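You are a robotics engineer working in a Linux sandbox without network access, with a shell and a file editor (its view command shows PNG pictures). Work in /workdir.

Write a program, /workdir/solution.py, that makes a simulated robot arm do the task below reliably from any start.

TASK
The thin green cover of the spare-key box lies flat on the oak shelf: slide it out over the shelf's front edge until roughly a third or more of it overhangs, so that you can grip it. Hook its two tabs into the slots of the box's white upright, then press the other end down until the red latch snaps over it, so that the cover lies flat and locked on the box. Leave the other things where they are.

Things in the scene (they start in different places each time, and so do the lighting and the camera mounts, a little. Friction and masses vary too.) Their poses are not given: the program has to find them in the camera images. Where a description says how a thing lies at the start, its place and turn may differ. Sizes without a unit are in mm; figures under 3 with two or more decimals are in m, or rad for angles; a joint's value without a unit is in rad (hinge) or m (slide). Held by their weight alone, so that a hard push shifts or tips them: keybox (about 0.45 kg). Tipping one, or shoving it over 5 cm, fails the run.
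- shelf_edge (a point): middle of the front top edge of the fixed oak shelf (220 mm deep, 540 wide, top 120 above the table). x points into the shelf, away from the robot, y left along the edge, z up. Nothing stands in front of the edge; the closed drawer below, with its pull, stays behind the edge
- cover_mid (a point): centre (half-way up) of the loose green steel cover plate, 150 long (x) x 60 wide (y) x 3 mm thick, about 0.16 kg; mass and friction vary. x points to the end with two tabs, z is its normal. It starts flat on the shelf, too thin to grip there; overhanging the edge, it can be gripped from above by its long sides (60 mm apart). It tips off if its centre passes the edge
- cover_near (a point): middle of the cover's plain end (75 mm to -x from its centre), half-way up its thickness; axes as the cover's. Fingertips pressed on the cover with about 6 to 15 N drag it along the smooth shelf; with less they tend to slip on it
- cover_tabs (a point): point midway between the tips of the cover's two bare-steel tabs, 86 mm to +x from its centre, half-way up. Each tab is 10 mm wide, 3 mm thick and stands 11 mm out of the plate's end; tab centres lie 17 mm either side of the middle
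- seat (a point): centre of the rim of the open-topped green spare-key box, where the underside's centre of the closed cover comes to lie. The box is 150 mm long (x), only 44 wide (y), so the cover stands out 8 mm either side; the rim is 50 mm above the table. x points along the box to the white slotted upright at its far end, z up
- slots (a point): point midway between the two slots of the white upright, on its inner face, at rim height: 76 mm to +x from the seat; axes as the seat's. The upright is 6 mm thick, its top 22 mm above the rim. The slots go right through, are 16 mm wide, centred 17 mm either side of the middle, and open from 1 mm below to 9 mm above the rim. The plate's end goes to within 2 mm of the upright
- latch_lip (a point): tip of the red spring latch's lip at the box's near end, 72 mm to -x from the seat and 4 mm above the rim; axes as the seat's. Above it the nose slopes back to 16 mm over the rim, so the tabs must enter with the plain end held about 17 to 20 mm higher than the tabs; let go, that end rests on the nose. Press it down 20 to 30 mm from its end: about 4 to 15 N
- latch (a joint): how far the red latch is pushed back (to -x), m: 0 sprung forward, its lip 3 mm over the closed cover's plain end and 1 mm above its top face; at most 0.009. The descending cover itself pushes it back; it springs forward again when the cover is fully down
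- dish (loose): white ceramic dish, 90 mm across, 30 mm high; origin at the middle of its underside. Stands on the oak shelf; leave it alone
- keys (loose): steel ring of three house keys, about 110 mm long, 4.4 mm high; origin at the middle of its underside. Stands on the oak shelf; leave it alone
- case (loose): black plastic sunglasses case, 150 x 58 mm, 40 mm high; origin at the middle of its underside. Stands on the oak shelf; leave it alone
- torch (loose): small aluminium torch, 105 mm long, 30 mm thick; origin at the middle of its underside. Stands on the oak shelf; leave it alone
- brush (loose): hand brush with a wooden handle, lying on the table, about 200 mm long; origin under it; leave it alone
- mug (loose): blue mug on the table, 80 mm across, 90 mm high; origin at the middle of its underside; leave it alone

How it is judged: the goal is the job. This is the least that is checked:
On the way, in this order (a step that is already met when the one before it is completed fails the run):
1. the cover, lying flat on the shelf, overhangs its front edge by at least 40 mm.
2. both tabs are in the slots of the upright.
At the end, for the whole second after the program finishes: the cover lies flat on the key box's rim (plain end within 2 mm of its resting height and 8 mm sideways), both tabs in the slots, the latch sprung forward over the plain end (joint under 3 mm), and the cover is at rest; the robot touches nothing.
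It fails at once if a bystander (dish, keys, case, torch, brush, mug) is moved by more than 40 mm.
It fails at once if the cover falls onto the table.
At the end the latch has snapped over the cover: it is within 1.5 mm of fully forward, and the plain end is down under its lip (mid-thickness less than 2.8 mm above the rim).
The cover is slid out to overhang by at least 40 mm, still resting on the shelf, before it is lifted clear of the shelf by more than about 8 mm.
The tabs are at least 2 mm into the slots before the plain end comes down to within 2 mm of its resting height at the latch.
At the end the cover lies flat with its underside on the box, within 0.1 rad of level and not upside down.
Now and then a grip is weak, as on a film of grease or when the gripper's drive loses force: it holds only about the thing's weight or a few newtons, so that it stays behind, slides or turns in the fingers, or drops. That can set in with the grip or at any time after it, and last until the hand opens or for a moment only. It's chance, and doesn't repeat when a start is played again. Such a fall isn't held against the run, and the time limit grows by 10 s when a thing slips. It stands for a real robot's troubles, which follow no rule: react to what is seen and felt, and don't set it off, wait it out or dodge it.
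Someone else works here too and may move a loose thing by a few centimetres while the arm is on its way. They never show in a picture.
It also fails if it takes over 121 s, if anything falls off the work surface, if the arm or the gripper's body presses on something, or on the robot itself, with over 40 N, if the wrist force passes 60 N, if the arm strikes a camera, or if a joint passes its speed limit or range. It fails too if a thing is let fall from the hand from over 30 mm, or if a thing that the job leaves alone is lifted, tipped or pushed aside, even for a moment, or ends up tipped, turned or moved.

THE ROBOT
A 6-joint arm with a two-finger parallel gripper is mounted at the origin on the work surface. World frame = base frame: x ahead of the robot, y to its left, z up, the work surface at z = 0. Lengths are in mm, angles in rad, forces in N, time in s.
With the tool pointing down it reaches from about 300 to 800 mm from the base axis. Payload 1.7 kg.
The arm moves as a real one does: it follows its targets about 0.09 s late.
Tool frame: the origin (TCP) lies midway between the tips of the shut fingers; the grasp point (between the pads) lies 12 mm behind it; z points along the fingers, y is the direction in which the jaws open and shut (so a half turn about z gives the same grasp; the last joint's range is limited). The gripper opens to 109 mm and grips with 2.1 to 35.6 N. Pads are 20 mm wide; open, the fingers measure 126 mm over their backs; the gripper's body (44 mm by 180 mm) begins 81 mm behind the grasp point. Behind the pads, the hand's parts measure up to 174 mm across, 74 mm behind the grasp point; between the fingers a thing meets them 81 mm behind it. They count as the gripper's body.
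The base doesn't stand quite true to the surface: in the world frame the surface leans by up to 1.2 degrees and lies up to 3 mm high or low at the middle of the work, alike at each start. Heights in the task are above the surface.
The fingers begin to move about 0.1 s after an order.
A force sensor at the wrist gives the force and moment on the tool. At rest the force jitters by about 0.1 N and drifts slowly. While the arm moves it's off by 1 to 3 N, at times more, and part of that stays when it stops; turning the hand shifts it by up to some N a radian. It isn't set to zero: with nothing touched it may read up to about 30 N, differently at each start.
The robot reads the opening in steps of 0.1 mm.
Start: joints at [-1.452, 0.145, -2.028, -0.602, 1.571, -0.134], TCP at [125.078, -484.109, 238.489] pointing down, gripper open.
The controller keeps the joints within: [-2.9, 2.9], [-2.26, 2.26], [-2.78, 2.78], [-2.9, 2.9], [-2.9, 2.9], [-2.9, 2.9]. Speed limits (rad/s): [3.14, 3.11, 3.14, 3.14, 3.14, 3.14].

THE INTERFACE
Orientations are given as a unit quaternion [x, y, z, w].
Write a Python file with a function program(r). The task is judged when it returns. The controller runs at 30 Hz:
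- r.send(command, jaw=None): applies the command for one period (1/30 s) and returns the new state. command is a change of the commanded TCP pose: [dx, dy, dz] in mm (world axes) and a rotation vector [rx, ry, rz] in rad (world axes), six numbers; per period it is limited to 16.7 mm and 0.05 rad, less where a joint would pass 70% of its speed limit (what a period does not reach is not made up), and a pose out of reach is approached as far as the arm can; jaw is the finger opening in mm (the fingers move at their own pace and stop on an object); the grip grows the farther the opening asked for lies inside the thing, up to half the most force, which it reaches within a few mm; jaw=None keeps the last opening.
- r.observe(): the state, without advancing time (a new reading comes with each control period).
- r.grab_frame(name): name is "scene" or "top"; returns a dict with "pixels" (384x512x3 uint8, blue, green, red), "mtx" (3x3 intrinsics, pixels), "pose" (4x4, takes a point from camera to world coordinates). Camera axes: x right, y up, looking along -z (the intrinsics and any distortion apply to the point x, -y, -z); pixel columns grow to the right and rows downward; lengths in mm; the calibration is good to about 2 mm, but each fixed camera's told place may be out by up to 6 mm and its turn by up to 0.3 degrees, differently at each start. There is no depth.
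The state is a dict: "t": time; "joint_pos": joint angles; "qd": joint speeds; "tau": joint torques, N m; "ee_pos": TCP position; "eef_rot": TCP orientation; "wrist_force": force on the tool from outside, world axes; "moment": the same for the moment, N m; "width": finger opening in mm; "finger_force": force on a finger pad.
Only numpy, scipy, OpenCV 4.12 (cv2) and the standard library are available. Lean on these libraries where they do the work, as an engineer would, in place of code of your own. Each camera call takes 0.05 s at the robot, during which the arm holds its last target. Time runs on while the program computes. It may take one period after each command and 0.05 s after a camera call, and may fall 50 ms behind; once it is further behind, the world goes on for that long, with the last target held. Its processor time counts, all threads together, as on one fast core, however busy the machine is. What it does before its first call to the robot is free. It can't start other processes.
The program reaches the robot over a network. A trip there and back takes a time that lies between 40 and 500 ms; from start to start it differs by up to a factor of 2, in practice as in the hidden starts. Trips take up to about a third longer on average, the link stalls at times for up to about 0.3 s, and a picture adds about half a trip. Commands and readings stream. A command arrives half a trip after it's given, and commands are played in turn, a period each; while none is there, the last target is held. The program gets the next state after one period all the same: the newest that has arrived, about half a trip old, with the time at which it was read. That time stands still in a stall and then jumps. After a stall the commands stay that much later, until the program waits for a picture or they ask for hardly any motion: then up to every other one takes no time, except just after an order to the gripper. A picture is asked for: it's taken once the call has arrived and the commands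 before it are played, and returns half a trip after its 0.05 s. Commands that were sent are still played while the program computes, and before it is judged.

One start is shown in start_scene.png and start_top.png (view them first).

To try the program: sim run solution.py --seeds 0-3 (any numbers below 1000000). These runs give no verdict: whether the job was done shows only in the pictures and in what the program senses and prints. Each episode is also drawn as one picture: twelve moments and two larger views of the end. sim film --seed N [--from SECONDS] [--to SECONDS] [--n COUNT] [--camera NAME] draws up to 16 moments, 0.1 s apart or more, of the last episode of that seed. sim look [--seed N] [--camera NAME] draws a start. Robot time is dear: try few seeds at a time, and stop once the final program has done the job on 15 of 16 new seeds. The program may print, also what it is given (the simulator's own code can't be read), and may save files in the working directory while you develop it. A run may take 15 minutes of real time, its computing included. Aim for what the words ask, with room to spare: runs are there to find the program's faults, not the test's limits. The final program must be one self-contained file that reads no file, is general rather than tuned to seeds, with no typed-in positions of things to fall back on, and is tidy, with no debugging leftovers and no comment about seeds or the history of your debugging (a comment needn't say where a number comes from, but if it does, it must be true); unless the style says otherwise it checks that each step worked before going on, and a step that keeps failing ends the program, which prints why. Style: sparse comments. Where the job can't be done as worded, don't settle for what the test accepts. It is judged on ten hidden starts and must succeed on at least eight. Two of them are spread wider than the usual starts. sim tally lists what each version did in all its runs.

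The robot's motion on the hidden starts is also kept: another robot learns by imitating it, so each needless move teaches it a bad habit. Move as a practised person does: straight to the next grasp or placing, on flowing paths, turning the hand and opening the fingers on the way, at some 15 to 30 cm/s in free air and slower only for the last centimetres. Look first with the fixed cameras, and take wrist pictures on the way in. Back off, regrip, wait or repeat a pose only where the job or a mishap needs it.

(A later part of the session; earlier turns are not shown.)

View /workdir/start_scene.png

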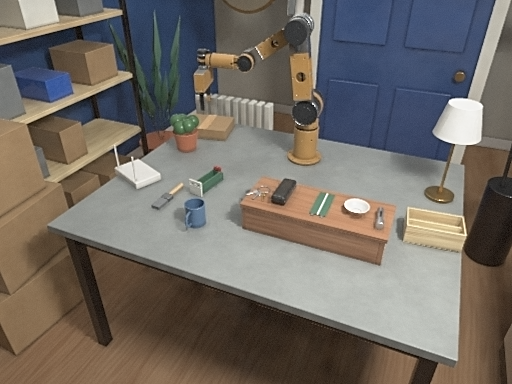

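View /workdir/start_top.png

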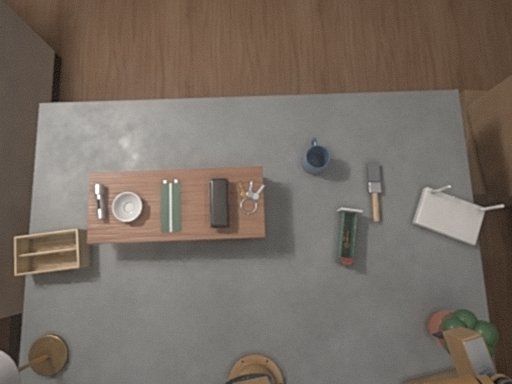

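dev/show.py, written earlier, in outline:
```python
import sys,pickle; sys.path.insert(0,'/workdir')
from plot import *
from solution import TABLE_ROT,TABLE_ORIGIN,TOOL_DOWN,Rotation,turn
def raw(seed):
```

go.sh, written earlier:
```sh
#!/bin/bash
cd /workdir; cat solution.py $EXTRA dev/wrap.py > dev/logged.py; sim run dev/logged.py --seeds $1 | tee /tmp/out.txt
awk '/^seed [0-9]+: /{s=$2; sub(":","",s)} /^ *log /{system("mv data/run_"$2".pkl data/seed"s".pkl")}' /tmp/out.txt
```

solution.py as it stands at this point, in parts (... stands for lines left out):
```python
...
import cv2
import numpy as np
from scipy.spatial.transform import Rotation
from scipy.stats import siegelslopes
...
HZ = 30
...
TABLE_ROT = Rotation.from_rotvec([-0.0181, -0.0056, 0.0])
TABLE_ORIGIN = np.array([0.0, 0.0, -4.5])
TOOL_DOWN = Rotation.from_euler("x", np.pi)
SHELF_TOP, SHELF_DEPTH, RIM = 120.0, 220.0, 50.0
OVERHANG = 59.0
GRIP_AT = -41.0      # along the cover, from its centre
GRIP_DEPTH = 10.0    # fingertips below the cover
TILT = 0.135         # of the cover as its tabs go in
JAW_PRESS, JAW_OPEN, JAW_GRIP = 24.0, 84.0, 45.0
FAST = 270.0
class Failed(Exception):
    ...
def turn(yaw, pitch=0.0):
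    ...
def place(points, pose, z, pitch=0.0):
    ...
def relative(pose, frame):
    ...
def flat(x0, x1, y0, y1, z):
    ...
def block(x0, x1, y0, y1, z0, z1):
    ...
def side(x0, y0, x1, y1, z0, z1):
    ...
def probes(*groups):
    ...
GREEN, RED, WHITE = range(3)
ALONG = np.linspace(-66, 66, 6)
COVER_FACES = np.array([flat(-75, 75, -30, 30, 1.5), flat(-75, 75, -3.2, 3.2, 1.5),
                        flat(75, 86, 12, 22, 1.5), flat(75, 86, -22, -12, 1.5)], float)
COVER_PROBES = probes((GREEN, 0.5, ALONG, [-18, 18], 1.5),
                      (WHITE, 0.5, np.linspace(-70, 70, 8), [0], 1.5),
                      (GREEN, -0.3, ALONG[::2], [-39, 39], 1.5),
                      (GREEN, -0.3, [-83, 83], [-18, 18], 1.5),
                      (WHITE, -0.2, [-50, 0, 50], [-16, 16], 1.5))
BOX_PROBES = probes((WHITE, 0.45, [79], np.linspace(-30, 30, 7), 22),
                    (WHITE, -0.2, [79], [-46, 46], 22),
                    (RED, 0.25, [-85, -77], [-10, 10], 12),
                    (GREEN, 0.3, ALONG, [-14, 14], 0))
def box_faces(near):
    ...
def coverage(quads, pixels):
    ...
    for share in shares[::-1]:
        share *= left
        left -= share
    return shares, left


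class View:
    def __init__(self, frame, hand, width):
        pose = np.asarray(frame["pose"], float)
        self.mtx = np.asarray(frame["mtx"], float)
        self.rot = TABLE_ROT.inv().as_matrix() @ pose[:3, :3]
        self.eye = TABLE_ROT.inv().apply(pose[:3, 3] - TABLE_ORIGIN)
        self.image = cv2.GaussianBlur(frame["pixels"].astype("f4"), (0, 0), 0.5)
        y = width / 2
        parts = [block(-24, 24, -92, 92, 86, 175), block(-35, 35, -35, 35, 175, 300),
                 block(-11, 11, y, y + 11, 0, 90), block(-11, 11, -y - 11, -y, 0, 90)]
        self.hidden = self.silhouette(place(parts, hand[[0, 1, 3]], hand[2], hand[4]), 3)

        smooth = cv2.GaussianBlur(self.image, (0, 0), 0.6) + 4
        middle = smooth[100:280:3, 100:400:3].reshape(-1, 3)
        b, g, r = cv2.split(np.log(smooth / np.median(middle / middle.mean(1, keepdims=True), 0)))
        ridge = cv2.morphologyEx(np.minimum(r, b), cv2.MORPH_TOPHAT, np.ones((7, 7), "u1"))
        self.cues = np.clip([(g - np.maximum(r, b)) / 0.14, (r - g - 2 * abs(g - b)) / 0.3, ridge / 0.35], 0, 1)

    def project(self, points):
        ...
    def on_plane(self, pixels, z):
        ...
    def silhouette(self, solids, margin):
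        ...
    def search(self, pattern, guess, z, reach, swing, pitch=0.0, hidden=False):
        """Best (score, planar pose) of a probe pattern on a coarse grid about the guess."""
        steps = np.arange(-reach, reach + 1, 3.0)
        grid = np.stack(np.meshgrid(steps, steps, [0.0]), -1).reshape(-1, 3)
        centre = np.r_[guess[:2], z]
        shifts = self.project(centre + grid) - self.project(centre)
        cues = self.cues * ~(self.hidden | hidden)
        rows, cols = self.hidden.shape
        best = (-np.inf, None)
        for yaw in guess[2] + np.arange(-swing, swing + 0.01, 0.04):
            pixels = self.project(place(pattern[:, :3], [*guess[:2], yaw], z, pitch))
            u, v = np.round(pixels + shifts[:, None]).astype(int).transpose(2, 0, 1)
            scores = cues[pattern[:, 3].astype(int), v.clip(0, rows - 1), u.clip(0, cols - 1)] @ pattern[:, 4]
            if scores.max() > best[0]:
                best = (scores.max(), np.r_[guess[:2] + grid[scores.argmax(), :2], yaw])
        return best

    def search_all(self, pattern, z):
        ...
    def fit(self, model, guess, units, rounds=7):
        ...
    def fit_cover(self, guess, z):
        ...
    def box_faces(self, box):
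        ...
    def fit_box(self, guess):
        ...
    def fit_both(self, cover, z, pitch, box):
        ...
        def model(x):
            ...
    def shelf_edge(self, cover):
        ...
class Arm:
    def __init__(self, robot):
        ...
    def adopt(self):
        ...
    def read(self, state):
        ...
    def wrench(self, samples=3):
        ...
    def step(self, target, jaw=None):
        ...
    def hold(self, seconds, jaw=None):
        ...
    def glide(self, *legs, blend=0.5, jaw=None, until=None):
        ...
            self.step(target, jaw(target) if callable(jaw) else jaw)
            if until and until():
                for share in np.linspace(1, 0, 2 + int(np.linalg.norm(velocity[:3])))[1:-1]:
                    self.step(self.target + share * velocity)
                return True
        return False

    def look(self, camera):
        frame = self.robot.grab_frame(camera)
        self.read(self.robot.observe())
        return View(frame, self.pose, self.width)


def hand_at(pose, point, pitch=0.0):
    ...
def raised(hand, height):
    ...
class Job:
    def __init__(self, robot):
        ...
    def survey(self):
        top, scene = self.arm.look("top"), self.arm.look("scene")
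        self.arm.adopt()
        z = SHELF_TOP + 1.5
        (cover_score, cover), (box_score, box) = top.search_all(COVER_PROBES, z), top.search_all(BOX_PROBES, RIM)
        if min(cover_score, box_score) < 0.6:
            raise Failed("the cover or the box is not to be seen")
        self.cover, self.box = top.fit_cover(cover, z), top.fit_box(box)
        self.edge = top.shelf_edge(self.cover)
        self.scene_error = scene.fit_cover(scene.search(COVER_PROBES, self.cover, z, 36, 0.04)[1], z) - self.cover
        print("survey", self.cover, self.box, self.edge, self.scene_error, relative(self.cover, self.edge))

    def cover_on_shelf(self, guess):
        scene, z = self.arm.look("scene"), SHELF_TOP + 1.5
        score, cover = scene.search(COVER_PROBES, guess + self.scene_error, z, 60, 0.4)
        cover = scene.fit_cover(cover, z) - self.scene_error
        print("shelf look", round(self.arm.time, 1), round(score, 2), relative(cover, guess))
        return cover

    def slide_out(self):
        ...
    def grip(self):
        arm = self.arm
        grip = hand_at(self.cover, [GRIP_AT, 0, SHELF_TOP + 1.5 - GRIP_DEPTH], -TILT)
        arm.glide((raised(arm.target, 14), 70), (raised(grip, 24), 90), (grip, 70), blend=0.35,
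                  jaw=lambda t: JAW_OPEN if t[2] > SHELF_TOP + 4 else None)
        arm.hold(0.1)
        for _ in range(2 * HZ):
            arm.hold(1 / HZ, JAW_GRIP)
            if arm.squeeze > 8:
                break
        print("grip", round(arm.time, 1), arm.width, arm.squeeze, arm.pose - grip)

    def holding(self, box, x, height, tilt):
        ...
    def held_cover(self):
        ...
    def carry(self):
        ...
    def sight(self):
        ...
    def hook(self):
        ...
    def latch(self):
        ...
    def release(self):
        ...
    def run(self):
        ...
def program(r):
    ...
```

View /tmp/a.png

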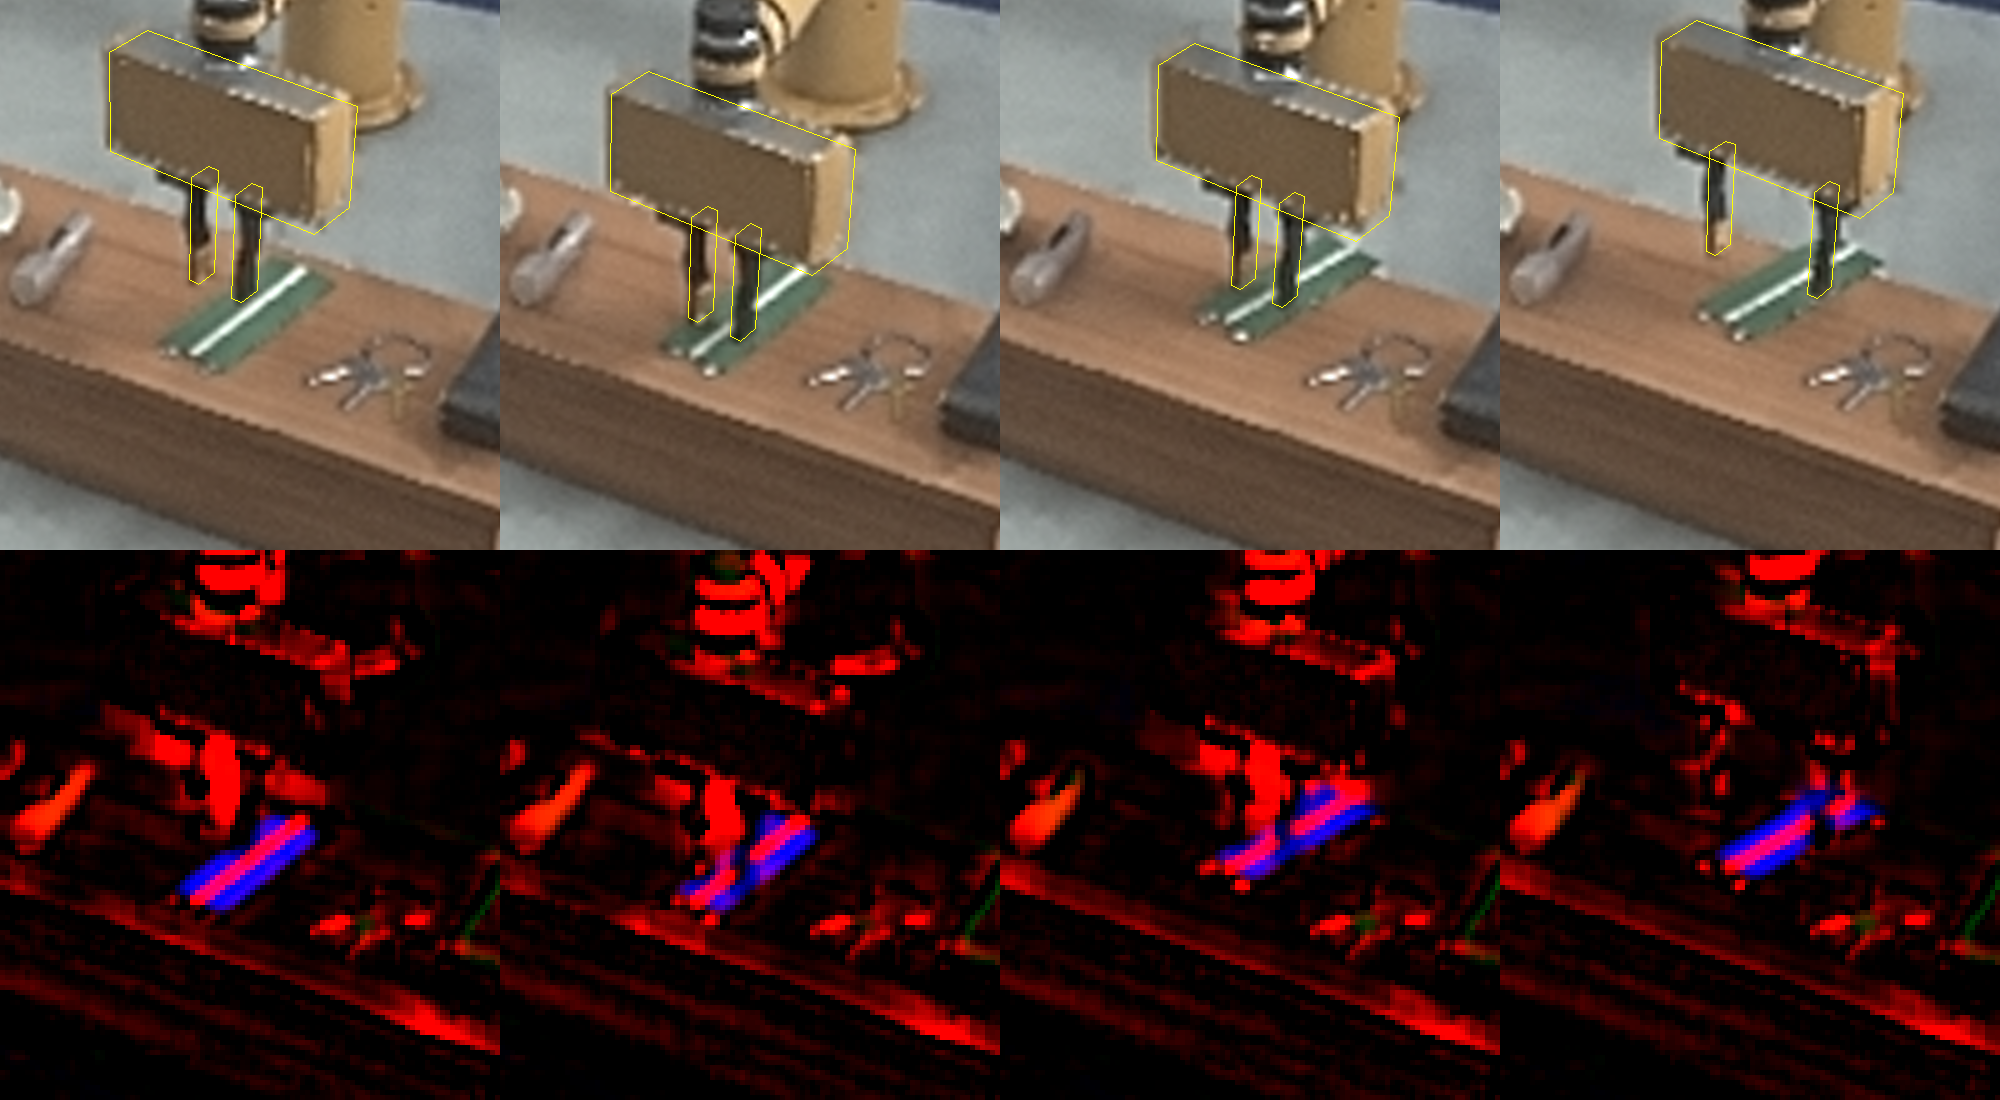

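```bash
cd /workdir; python3 - <<'E'
s=open('solution.py').read()
def rep(a,b):
    global s
    assert s.count(a)==1,(a,s.count(a)); s=s.replace(a,b)
rep("def __init__(self, frame, hand, width):","def __init__(self, frame, error, hand, width):")
rep("pose[:3, 3] - TABLE_ORIGIN)\n","pose[:3, 3] - TABLE_ORIGIN) - error\n")
rep("""        parts = [block(-24, 24, -92, 92, 86, 175), block(-35, 35, -35, 35, 175, 300),
                 block(-11, 11, y, y + 11, 0, 90), block(-11, 11, -y - 11, -y, 0, 90)]
        self.hidden = self.silhouette(place(parts, hand[[0, 1, 3]], hand[2], hand[4]), 3)
""","""        body = [block(-22, 22, -90, 90, 90, 175), block(-35, 35, -35, 35, 175, 300)]
        fingers = [block(-10, 10, y, y + 9, 0, 90), block(-10, 10, -y - 9, -y, 0, 90)]
        body, fingers = [place(part, hand[[0, 1, 3]], hand[2], hand[4]) for part in (body, fingers)]
        self.hidden = self.silhouette(body, 3) | self.silhouette(fingers, 1)
""")
rep("cues = self.cues * ~(self.hidden | hidden)","cues = np.where(hidden, 0, self.cues)")
rep("""    def look(self, camera):""","""    def look(self, camera, error=0.0):""")
rep("View(frame, self.pose","View(frame, error, self.pose")
rep("""        self.scene_error = scene.fit_cover(scene.search(COVER_PROBES, self.cover, z, 36, 0.04)[1], z) - self.cover
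""","""        cover = scene.fit_cover(scene.search(COVER_PROBES, self.cover, z, 42, 0.04)[1], z)
        self.scene_error = (cover - self.cover) * [1, 1, 0]
""")
rep("""self.arm.look("scene"), SHELF_TOP + 1.5
        score, cover = scene.search(COVER_PROBES, guess + self.scene_error, z, 60, 0.4)
        cover = scene.fit_cover(cover, z) - self.scene_error""","""self.arm.look("scene", self.scene_error), SHELF_TOP + 1.5
        score, cover = scene.search(COVER_PROBES, guess, z, 60, 0.4)
        cover = scene.fit_cover(cover, z)""")
rep("""        arm.glide((raised(arm.target, 14), 70), (raised(grip, 24), 90), (grip, 70), blend=0.35,
                  jaw=lambda t: JAW_OPEN if t[2] > SHELF_TOP + 4 else None)
""","""        arm.glide((raised(arm.target, 14), 70), (raised(grip, 24), 90), (grip, 50), blend=0.35,
                  jaw=lambda t: JAW_OPEN if t[2] > SHELF_TOP + 6 else None)
""")
open('solution.py','w').write(s)
E
cd dev; python3 - <<'E'
import sys; sys.path.insert(0,'..')
from solution import *
import pickle
np.set_printoptions(precision=3,suppress=True,linewidth=200)
L,P=pickle.load(open('../data/probe.pkl','rb'))
for tag,c,f,s in P[1::2]:
    class R:
        observe=lambda _:s
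        grab_frame=lambda _,n:f
    j=Job(R()); j.scene_error=np.array([-21.2,-2.6,0]); j.cover_on_shelf(np.array([578.46,118.733,-0.249]))
E
cd ..; dev/go.sh 0; cd dev; python3 show.py 0
```

```text
shelf look 0.7 0.92 [0.068 0.038 0.006]
shelf look 23.8 0.85 [-0.772 -0.005  0.009]
shelf look 32.6 0.66 [2.426 0.531 0.013]
shelf look 35.0 0.71 [-50.486   3.883  -0.114]
shelf look 37.2 0.73 [-51.593   3.663  -0.131]
seed 0: ran (24.34 s, 0.06 s of it while the program computed)
  peaks (forces smoothed over 0.04 s; joint_speed as a share of its limit): {'wrist_N': 18.11, 'joint_speed': 0.23}
  printed:
    log 67629548
    survey [578.46  118.733  -0.249] [ 506.062 -327.792    0.016] [478.034 110.834  -0.101] [-21.186  -2.567   0.   ] [99.117 17.989 -0.148]
    shelf look 4.9 0.76 [ 0.046 -0.028  0.007]
    touch 6.7 [ 0.708  0.31  -0.36   0.    -0.003] [ 0.     0.    -2.151 -0.     0.   ]
    shelf look 8.6 0.65 [ 4.063 -1.217 -0.008]
    grip 10.8 59.598 17.711771682661492 [-0.298  0.226 -0.532  0.001  0.001]
    sight 14.8 0.45 0.54 [-4.137  2.241  0.015] [-0.038  1.777 -0.012] [-53.066  -0.529   0.027] [ 0.155 -0.328  0.736 -0.    -0.001]
    sight 17.2 0.47 0.11 [8.659 2.273 0.009] [  2.135 -22.229   0.141] [14.259 19.163 -0.133] [-0.137 -0.176 -0.088 -0.     0.   ]
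    latch 20.4 [ 0.668 -0.638 -0.705  0.     0.   ] [-0.041 -0.001 -3.587  0.     0.005]
seed 0 drawn, picture: /workdir/pics/film_17_0.png
1 run
```

View /tmp/p.png

View /tmp/a.png

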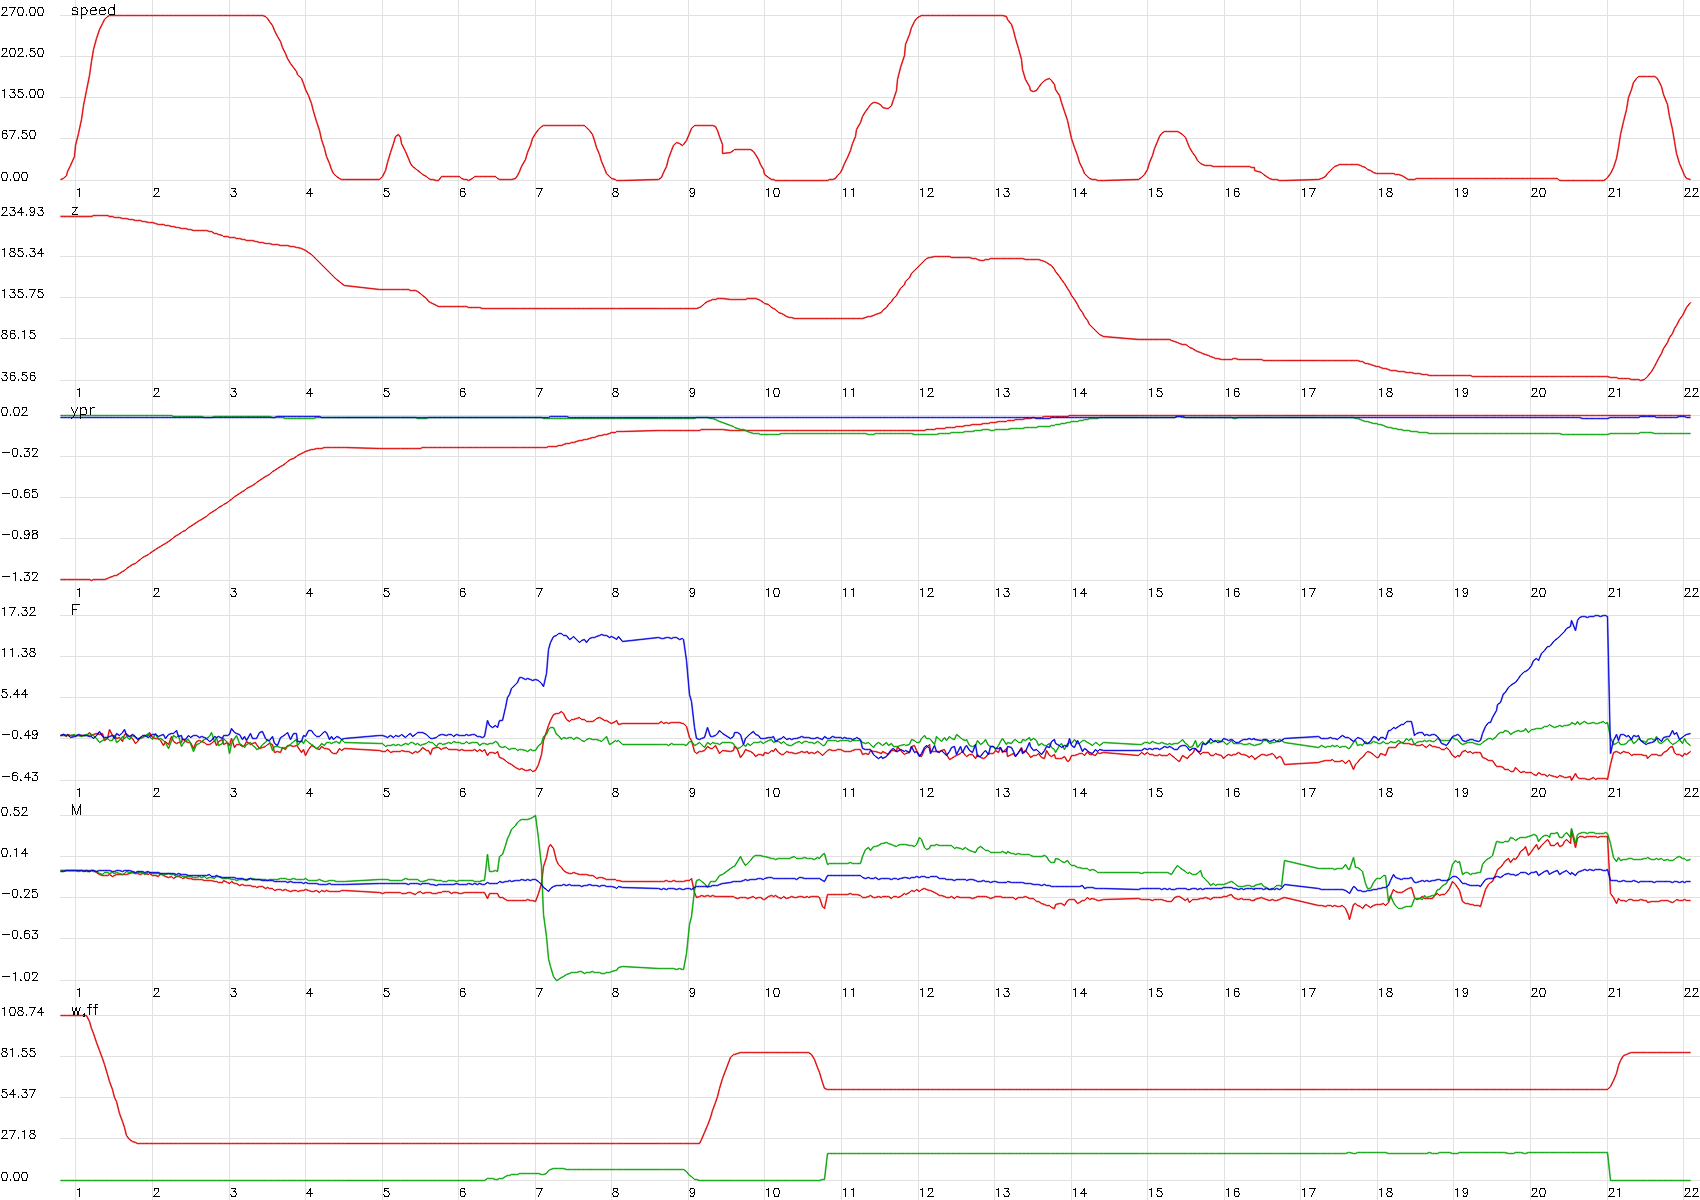

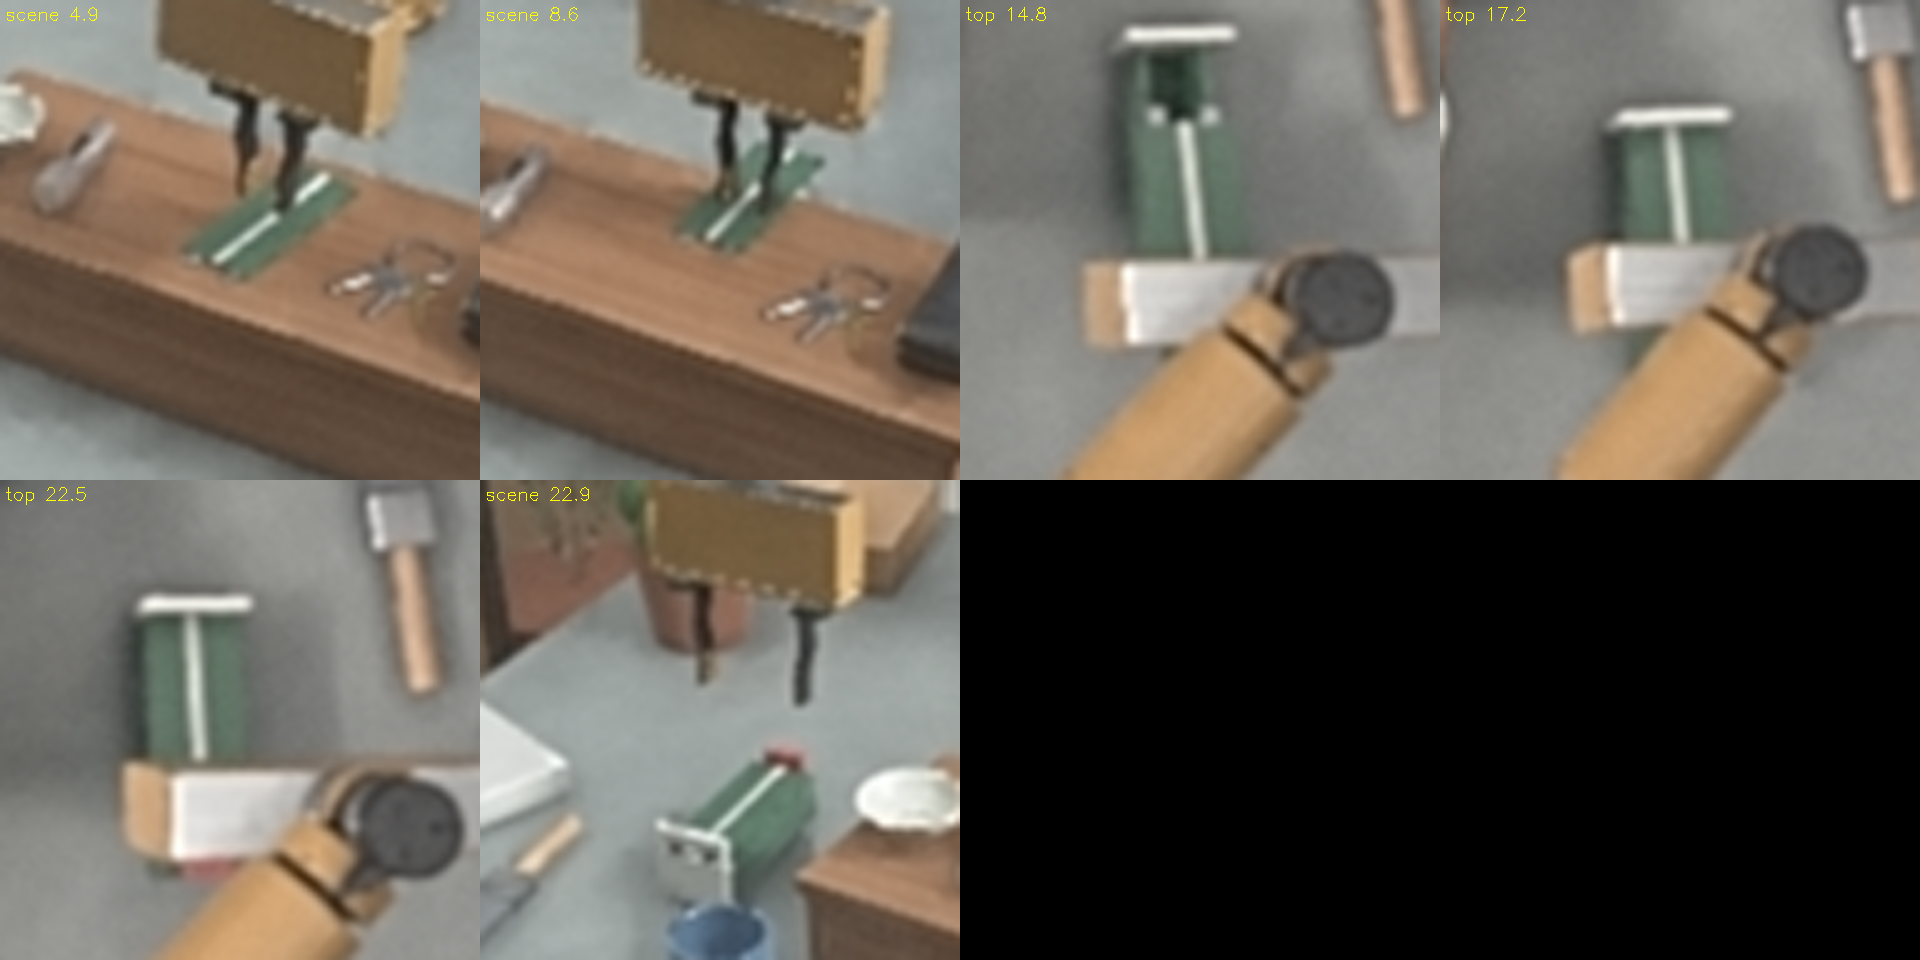

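```bash
cd /workdir/dev; python3 show.py 0 14.1 21.3; python3 - <<'E'
from show import *
np.set_printoptions(precision=3,suppress=True,linewidth=200)
d=load(0);t=d['t']
i0=np.argmin(abs(t-14.9))
for i in np.flatnonzero((t>15.2)&(t<19.8))[::2]:
    print('%.2f'%t[i],d['p'][i].round(2),d['e'][i],(d['F'][i]-d['F'][i0]).round(1),d['M'][i]-d['M'][i0])
E
```

View /tmp/p.png

```text
15.22 [ 415.09 -329.38   85.21] [ 0.016 -0.    -0.   ] [-0.   0.2  0.6] [-0.017  0.     0.005]
15.28 [ 415.15 -329.1    84.72] [0.016 0.    0.   ] [0.2 0.1 0.5] [-0.026 -0.004  0.005]
15.35 [ 415.29 -328.17   83.07] [0.016 0.002 0.002] [-0.3  0.1  0.1] [0.01  0.033 0.002]
15.42 [ 417.11 -327.84   81.  ] [0.016 0.003 0.004] [-0.9  0.2  0.5] [0.021 0.048 0.006]
15.49 [ 421.81 -328.78   78.65] [0.016 0.002 0.002] [-0.4  0.1  0.7] [-0.019  0.013  0.003]
15.55 [ 426.01 -329.54   76.22] [0.016 0.001 0.002] [-0.1 -0.5 -0.1] [-0.031 -0.002  0.002]
15.62 [ 431.26 -330.07   72.58] [0.017 0.001 0.002] [1.  0.5 0.2] [-0.008 -0.015  0.003]
15.69 [ 435.77 -330.45   69.43] [0.017 0.001 0.002] [ 0.2  0.1 -0.1] [0.008 0.023 0.006]
15.75 [ 439.71 -330.88   67.  ] [0.017 0.001 0.001] [0.4 0.  0.8] [ 0.009 -0.068  0.006]
15.82 [ 443.93 -331.42   64.64] [0.017 0.    0.001] [-0.1  0.2  1.6] [-0.002 -0.121  0.01 ]
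15.88 [ 447.39 -331.85   62.81] [ 0.017 -0.     0.   ] [0.2 0.4 1.3] [ 0.012 -0.12   0.008]
15.96 [ 450.32 -332.19   61.66] [ 0.017 -0.001 -0.001] [-0.1  0.4  1.3] [ 0.013 -0.11   0.008]
16.02 [ 452.39 -332.49   61.47] [ 0.017 -0.003 -0.002] [-0.  -0.1  1.6] [ 0.019 -0.099  0.016]
16.09 [ 454.29 -332.87   61.75] [ 0.016 -0.004 -0.004] [-0.1  0.5  1.5] [ 0.044 -0.087  0.017]
16.15 [ 455.78 -333.06   61.91] [ 0.016 -0.005 -0.005] [0.1 0.1 1.2] [ 0.009 -0.11   0.01 ]
16.23 [ 457.13 -332.84   61.47] [ 0.016 -0.004 -0.004] [0.1 0.2 1.4] [ 0.003 -0.126  0.003]
16.29 [ 458.41 -332.62   61.17] [ 0.016 -0.003 -0.003] [-0.1  0.   1.5] [-0.006 -0.125  0.007]
16.36 [ 459.74 -332.45   60.95] [ 0.016 -0.002 -0.002] [-0.1  0.   1.6] [-0.01  -0.127  0.004]
16.40 [ 460.59 -332.35   60.84] [ 0.016 -0.002 -0.002] [-0.6 -0.1  1.5] [-0.008 -0.123  0.004]
16.48 [ 462.29 -332.18   60.61] [ 0.016 -0.001 -0.001] [0.  0.2 1.4] [ 0.01  -0.104  0.004]
16.55 [ 463.7  -332.08   60.5 ] [ 0.016 -0.001 -0.001] [-0.1  0.6  1.5] [-0.008 -0.143  0.009]
16.62 [ 465.08 -332.     60.42] [ 0.017 -0.001 -0.001] [0.2 0.3 1.4] [-0.006 -0.16   0.003]
16.68 [ 465.49 -331.9    60.3 ] [ 0.016 -0.001 -0.   ] [-0.5  0.4  1.3] [-0.01  -0.123  0.004]
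16.75 [ 466.36 -331.84   60.23] [ 0.016 -0.    -0.   ] [-0.4  0.6  1.5] [ 0.001 -0.128  0.009]
17.23 [ 469.04 -331.91   60.1 ] [ 0.016  0.    -0.   ] [-1.  -0.5  2. ] [-0.059  0.037  0.004]
17.32 [ 469.04 -331.91   60.1 ] [ 0.016  0.    -0.   ] [-0.7 -0.4  1.7] [-0.067  0.034 -0.001]
17.38 [ 469.04 -331.91   60.1 ] [ 0.016  0.    -0.   ] [-0.7 -0.3  1.9] [-0.063  0.034  0.002]
17.43 [ 469.04 -331.91   60.1 ] [ 0.016  0.    -0.   ] [-0.9 -0.3  1.7] [-0.063  0.031 -0.005]
17.51 [ 469.04 -331.91   60.1 ] [ 0.016  0.    -0.   ] [-0.9 -0.5  1.8] [-0.071  0.039 -0.002]
17.58 [ 469.05 -331.9    60.1 ] [ 0.016  0.    -0.   ] [-1.2 -0.3  1.8] [-0.09   0.079 -0.009]
17.64 [ 469.23 -331.58   59.85] [ 0.016 -0.     0.001] [-0.7 -0.6  1.8] [-0.19   0.027 -0.039]
17.72 [ 470.8  -331.46   59.75] [ 0.016 -0.008  0.001] [-1.3  0.6  1.6] [-0.042  0.044  0.013]
17.78 [ 471.86 -331.21   59.08] [ 0.018 -0.019 -0.001] [-0.5 -0.1  1.8] [-0.07   0.03  -0.013]
17.85 [ 471.6  -330.71   56.99] [ 0.018 -0.03  -0.   ] [0.3 0.4 1. ] [-0.054 -0.107 -0.017]
17.91 [ 471.38 -330.56   55.16] [ 0.018 -0.039  0.   ] [0.4 0.1 1.3] [-0.082 -0.148 -0.01 ]
17.98 [ 471.24 -330.59   53.09] [ 0.018 -0.052  0.001] [-0.3  0.2  1.8] [-0.054 -0.059  0.   ]
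18.04 [ 471.17 -330.6    51.56] [ 0.018 -0.062  0.001] [0.2 0.1 1.9] [-0.049 -0.053  0.009]
18.11 [ 471.11 -330.6    49.87] [ 0.018 -0.073  0.001] [-0.   0.1  1.5] [-0.059 -0.032  0.013]
18.18 [ 471.35 -330.64   48.53] [ 0.018 -0.084  0.001] [1.2 0.4 2.9] [ 0.027 -0.213  0.08 ]
18.24 [ 471.32 -330.8    47.48] [ 0.018 -0.094  0.   ] [1.2 0.2 3.1] [ 0.066 -0.313  0.107]
18.32 [ 470.89 -331.05   46.54] [ 0.018 -0.101 -0.   ] [1.8 0.3 3.7] [ 0.056 -0.341  0.091]
18.38 [ 470.59 -331.27   46.02] [ 0.018 -0.106 -0.   ] [1.7 0.8 4.2] [ 0.088 -0.318  0.098]
18.44 [ 470.3  -331.5    45.45] [ 0.017 -0.112 -0.001] [1.6 0.8 4.1] [ 0.103 -0.315  0.107]
18.51 [ 469.76 -331.58   44.47] [ 0.017 -0.117 -0.   ] [1.4 0.3 2.5] [-0.003 -0.238  0.064]
18.58 [ 469.41 -331.6    43.43] [ 0.016 -0.122  0.   ] [1.5 0.4 2.6] [ 0.02  -0.251  0.08 ]
18.64 [ 469.18 -331.62   42.72] [ 0.016 -0.126  0.001] [1.1 0.5 2.3] [ 0.004 -0.236  0.077]
18.72 [ 469.02 -331.65   42.17] [ 0.016 -0.128  0.001] [1.3 0.5 2.2] [ 0.007 -0.215  0.079]
18.78 [ 469.02 -331.66   42.12] [ 0.016 -0.129  0.001] [1.1 0.9 1.9] [ 0.051 -0.16   0.09 ]
18.84 [ 469.03 -331.66   42.14] [ 0.016 -0.129  0.001] [0.8 0.6 1. ] [ 0.043 -0.127  0.082]
18.91 [ 469.03 -331.67   42.16] [ 0.016 -0.129  0.001] [1.1 0.6 0.7] [ 0.061 -0.101  0.085]
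18.98 [ 469.05 -331.7    42.1 ] [ 0.016 -0.13   0.   ] [-0.1  1.   2. ] [0.16  0.078 0.116]
19.05 [ 469.06 -331.72   41.94] [ 0.016 -0.13   0.   ] [-0.   0.7  2.2] [0.105 0.097 0.105]
19.11 [ 469.02 -331.69   41.71] [ 0.016 -0.13   0.   ] [0.6 0.  1.5] [-0.022 -0.021  0.056]
19.18 [ 469.02 -331.7    41.52] [ 0.016 -0.13   0.   ] [0.4 0.3 1.5] [-0.04  -0.001  0.047]
19.24 [ 469.01 -331.69   41.34] [ 0.016 -0.13   0.   ] [0.3 0.3 1.6] [-0.049 -0.012  0.039]
19.32 [ 468.99 -331.67   41.14] [ 0.016 -0.13   0.   ] [0.4 0.  1.3] [-0.065  0.002  0.034]
19.38 [ 468.99 -331.66   41.01] [ 0.016 -0.13   0.   ] [-0.4  0.3  2.5] [-0.001  0.078  0.051]
19.45 [ 469.06 -331.72   40.99] [ 0.016 -0.13  -0.   ] [-0.8  0.8  3.9] [0.133 0.134 0.099]
19.51 [ 469.11 -331.76   40.99] [ 0.016 -0.13  -0.   ] [-0.8  0.7  4.8] [0.166 0.157 0.103]
19.57 [ 469.18 -331.79   40.97] [ 0.016 -0.131 -0.001] [-1.6  1.5  6.6] [0.276 0.292 0.118]
19.65 [ 469.25 -331.85   40.95] [ 0.016 -0.131 -0.001] [-1.8  1.7  8.1] [0.333 0.283 0.126]
19.71 [ 469.31 -331.9    40.94] [ 0.016 -0.131 -0.001] [-2.1  1.9  9.1] [0.382 0.294 0.147]
19.77 [ 469.39 -331.94   40.93] [ 0.017 -0.132 -0.001] [-2.3  1.7  9.7] [0.38  0.322 0.142]
```

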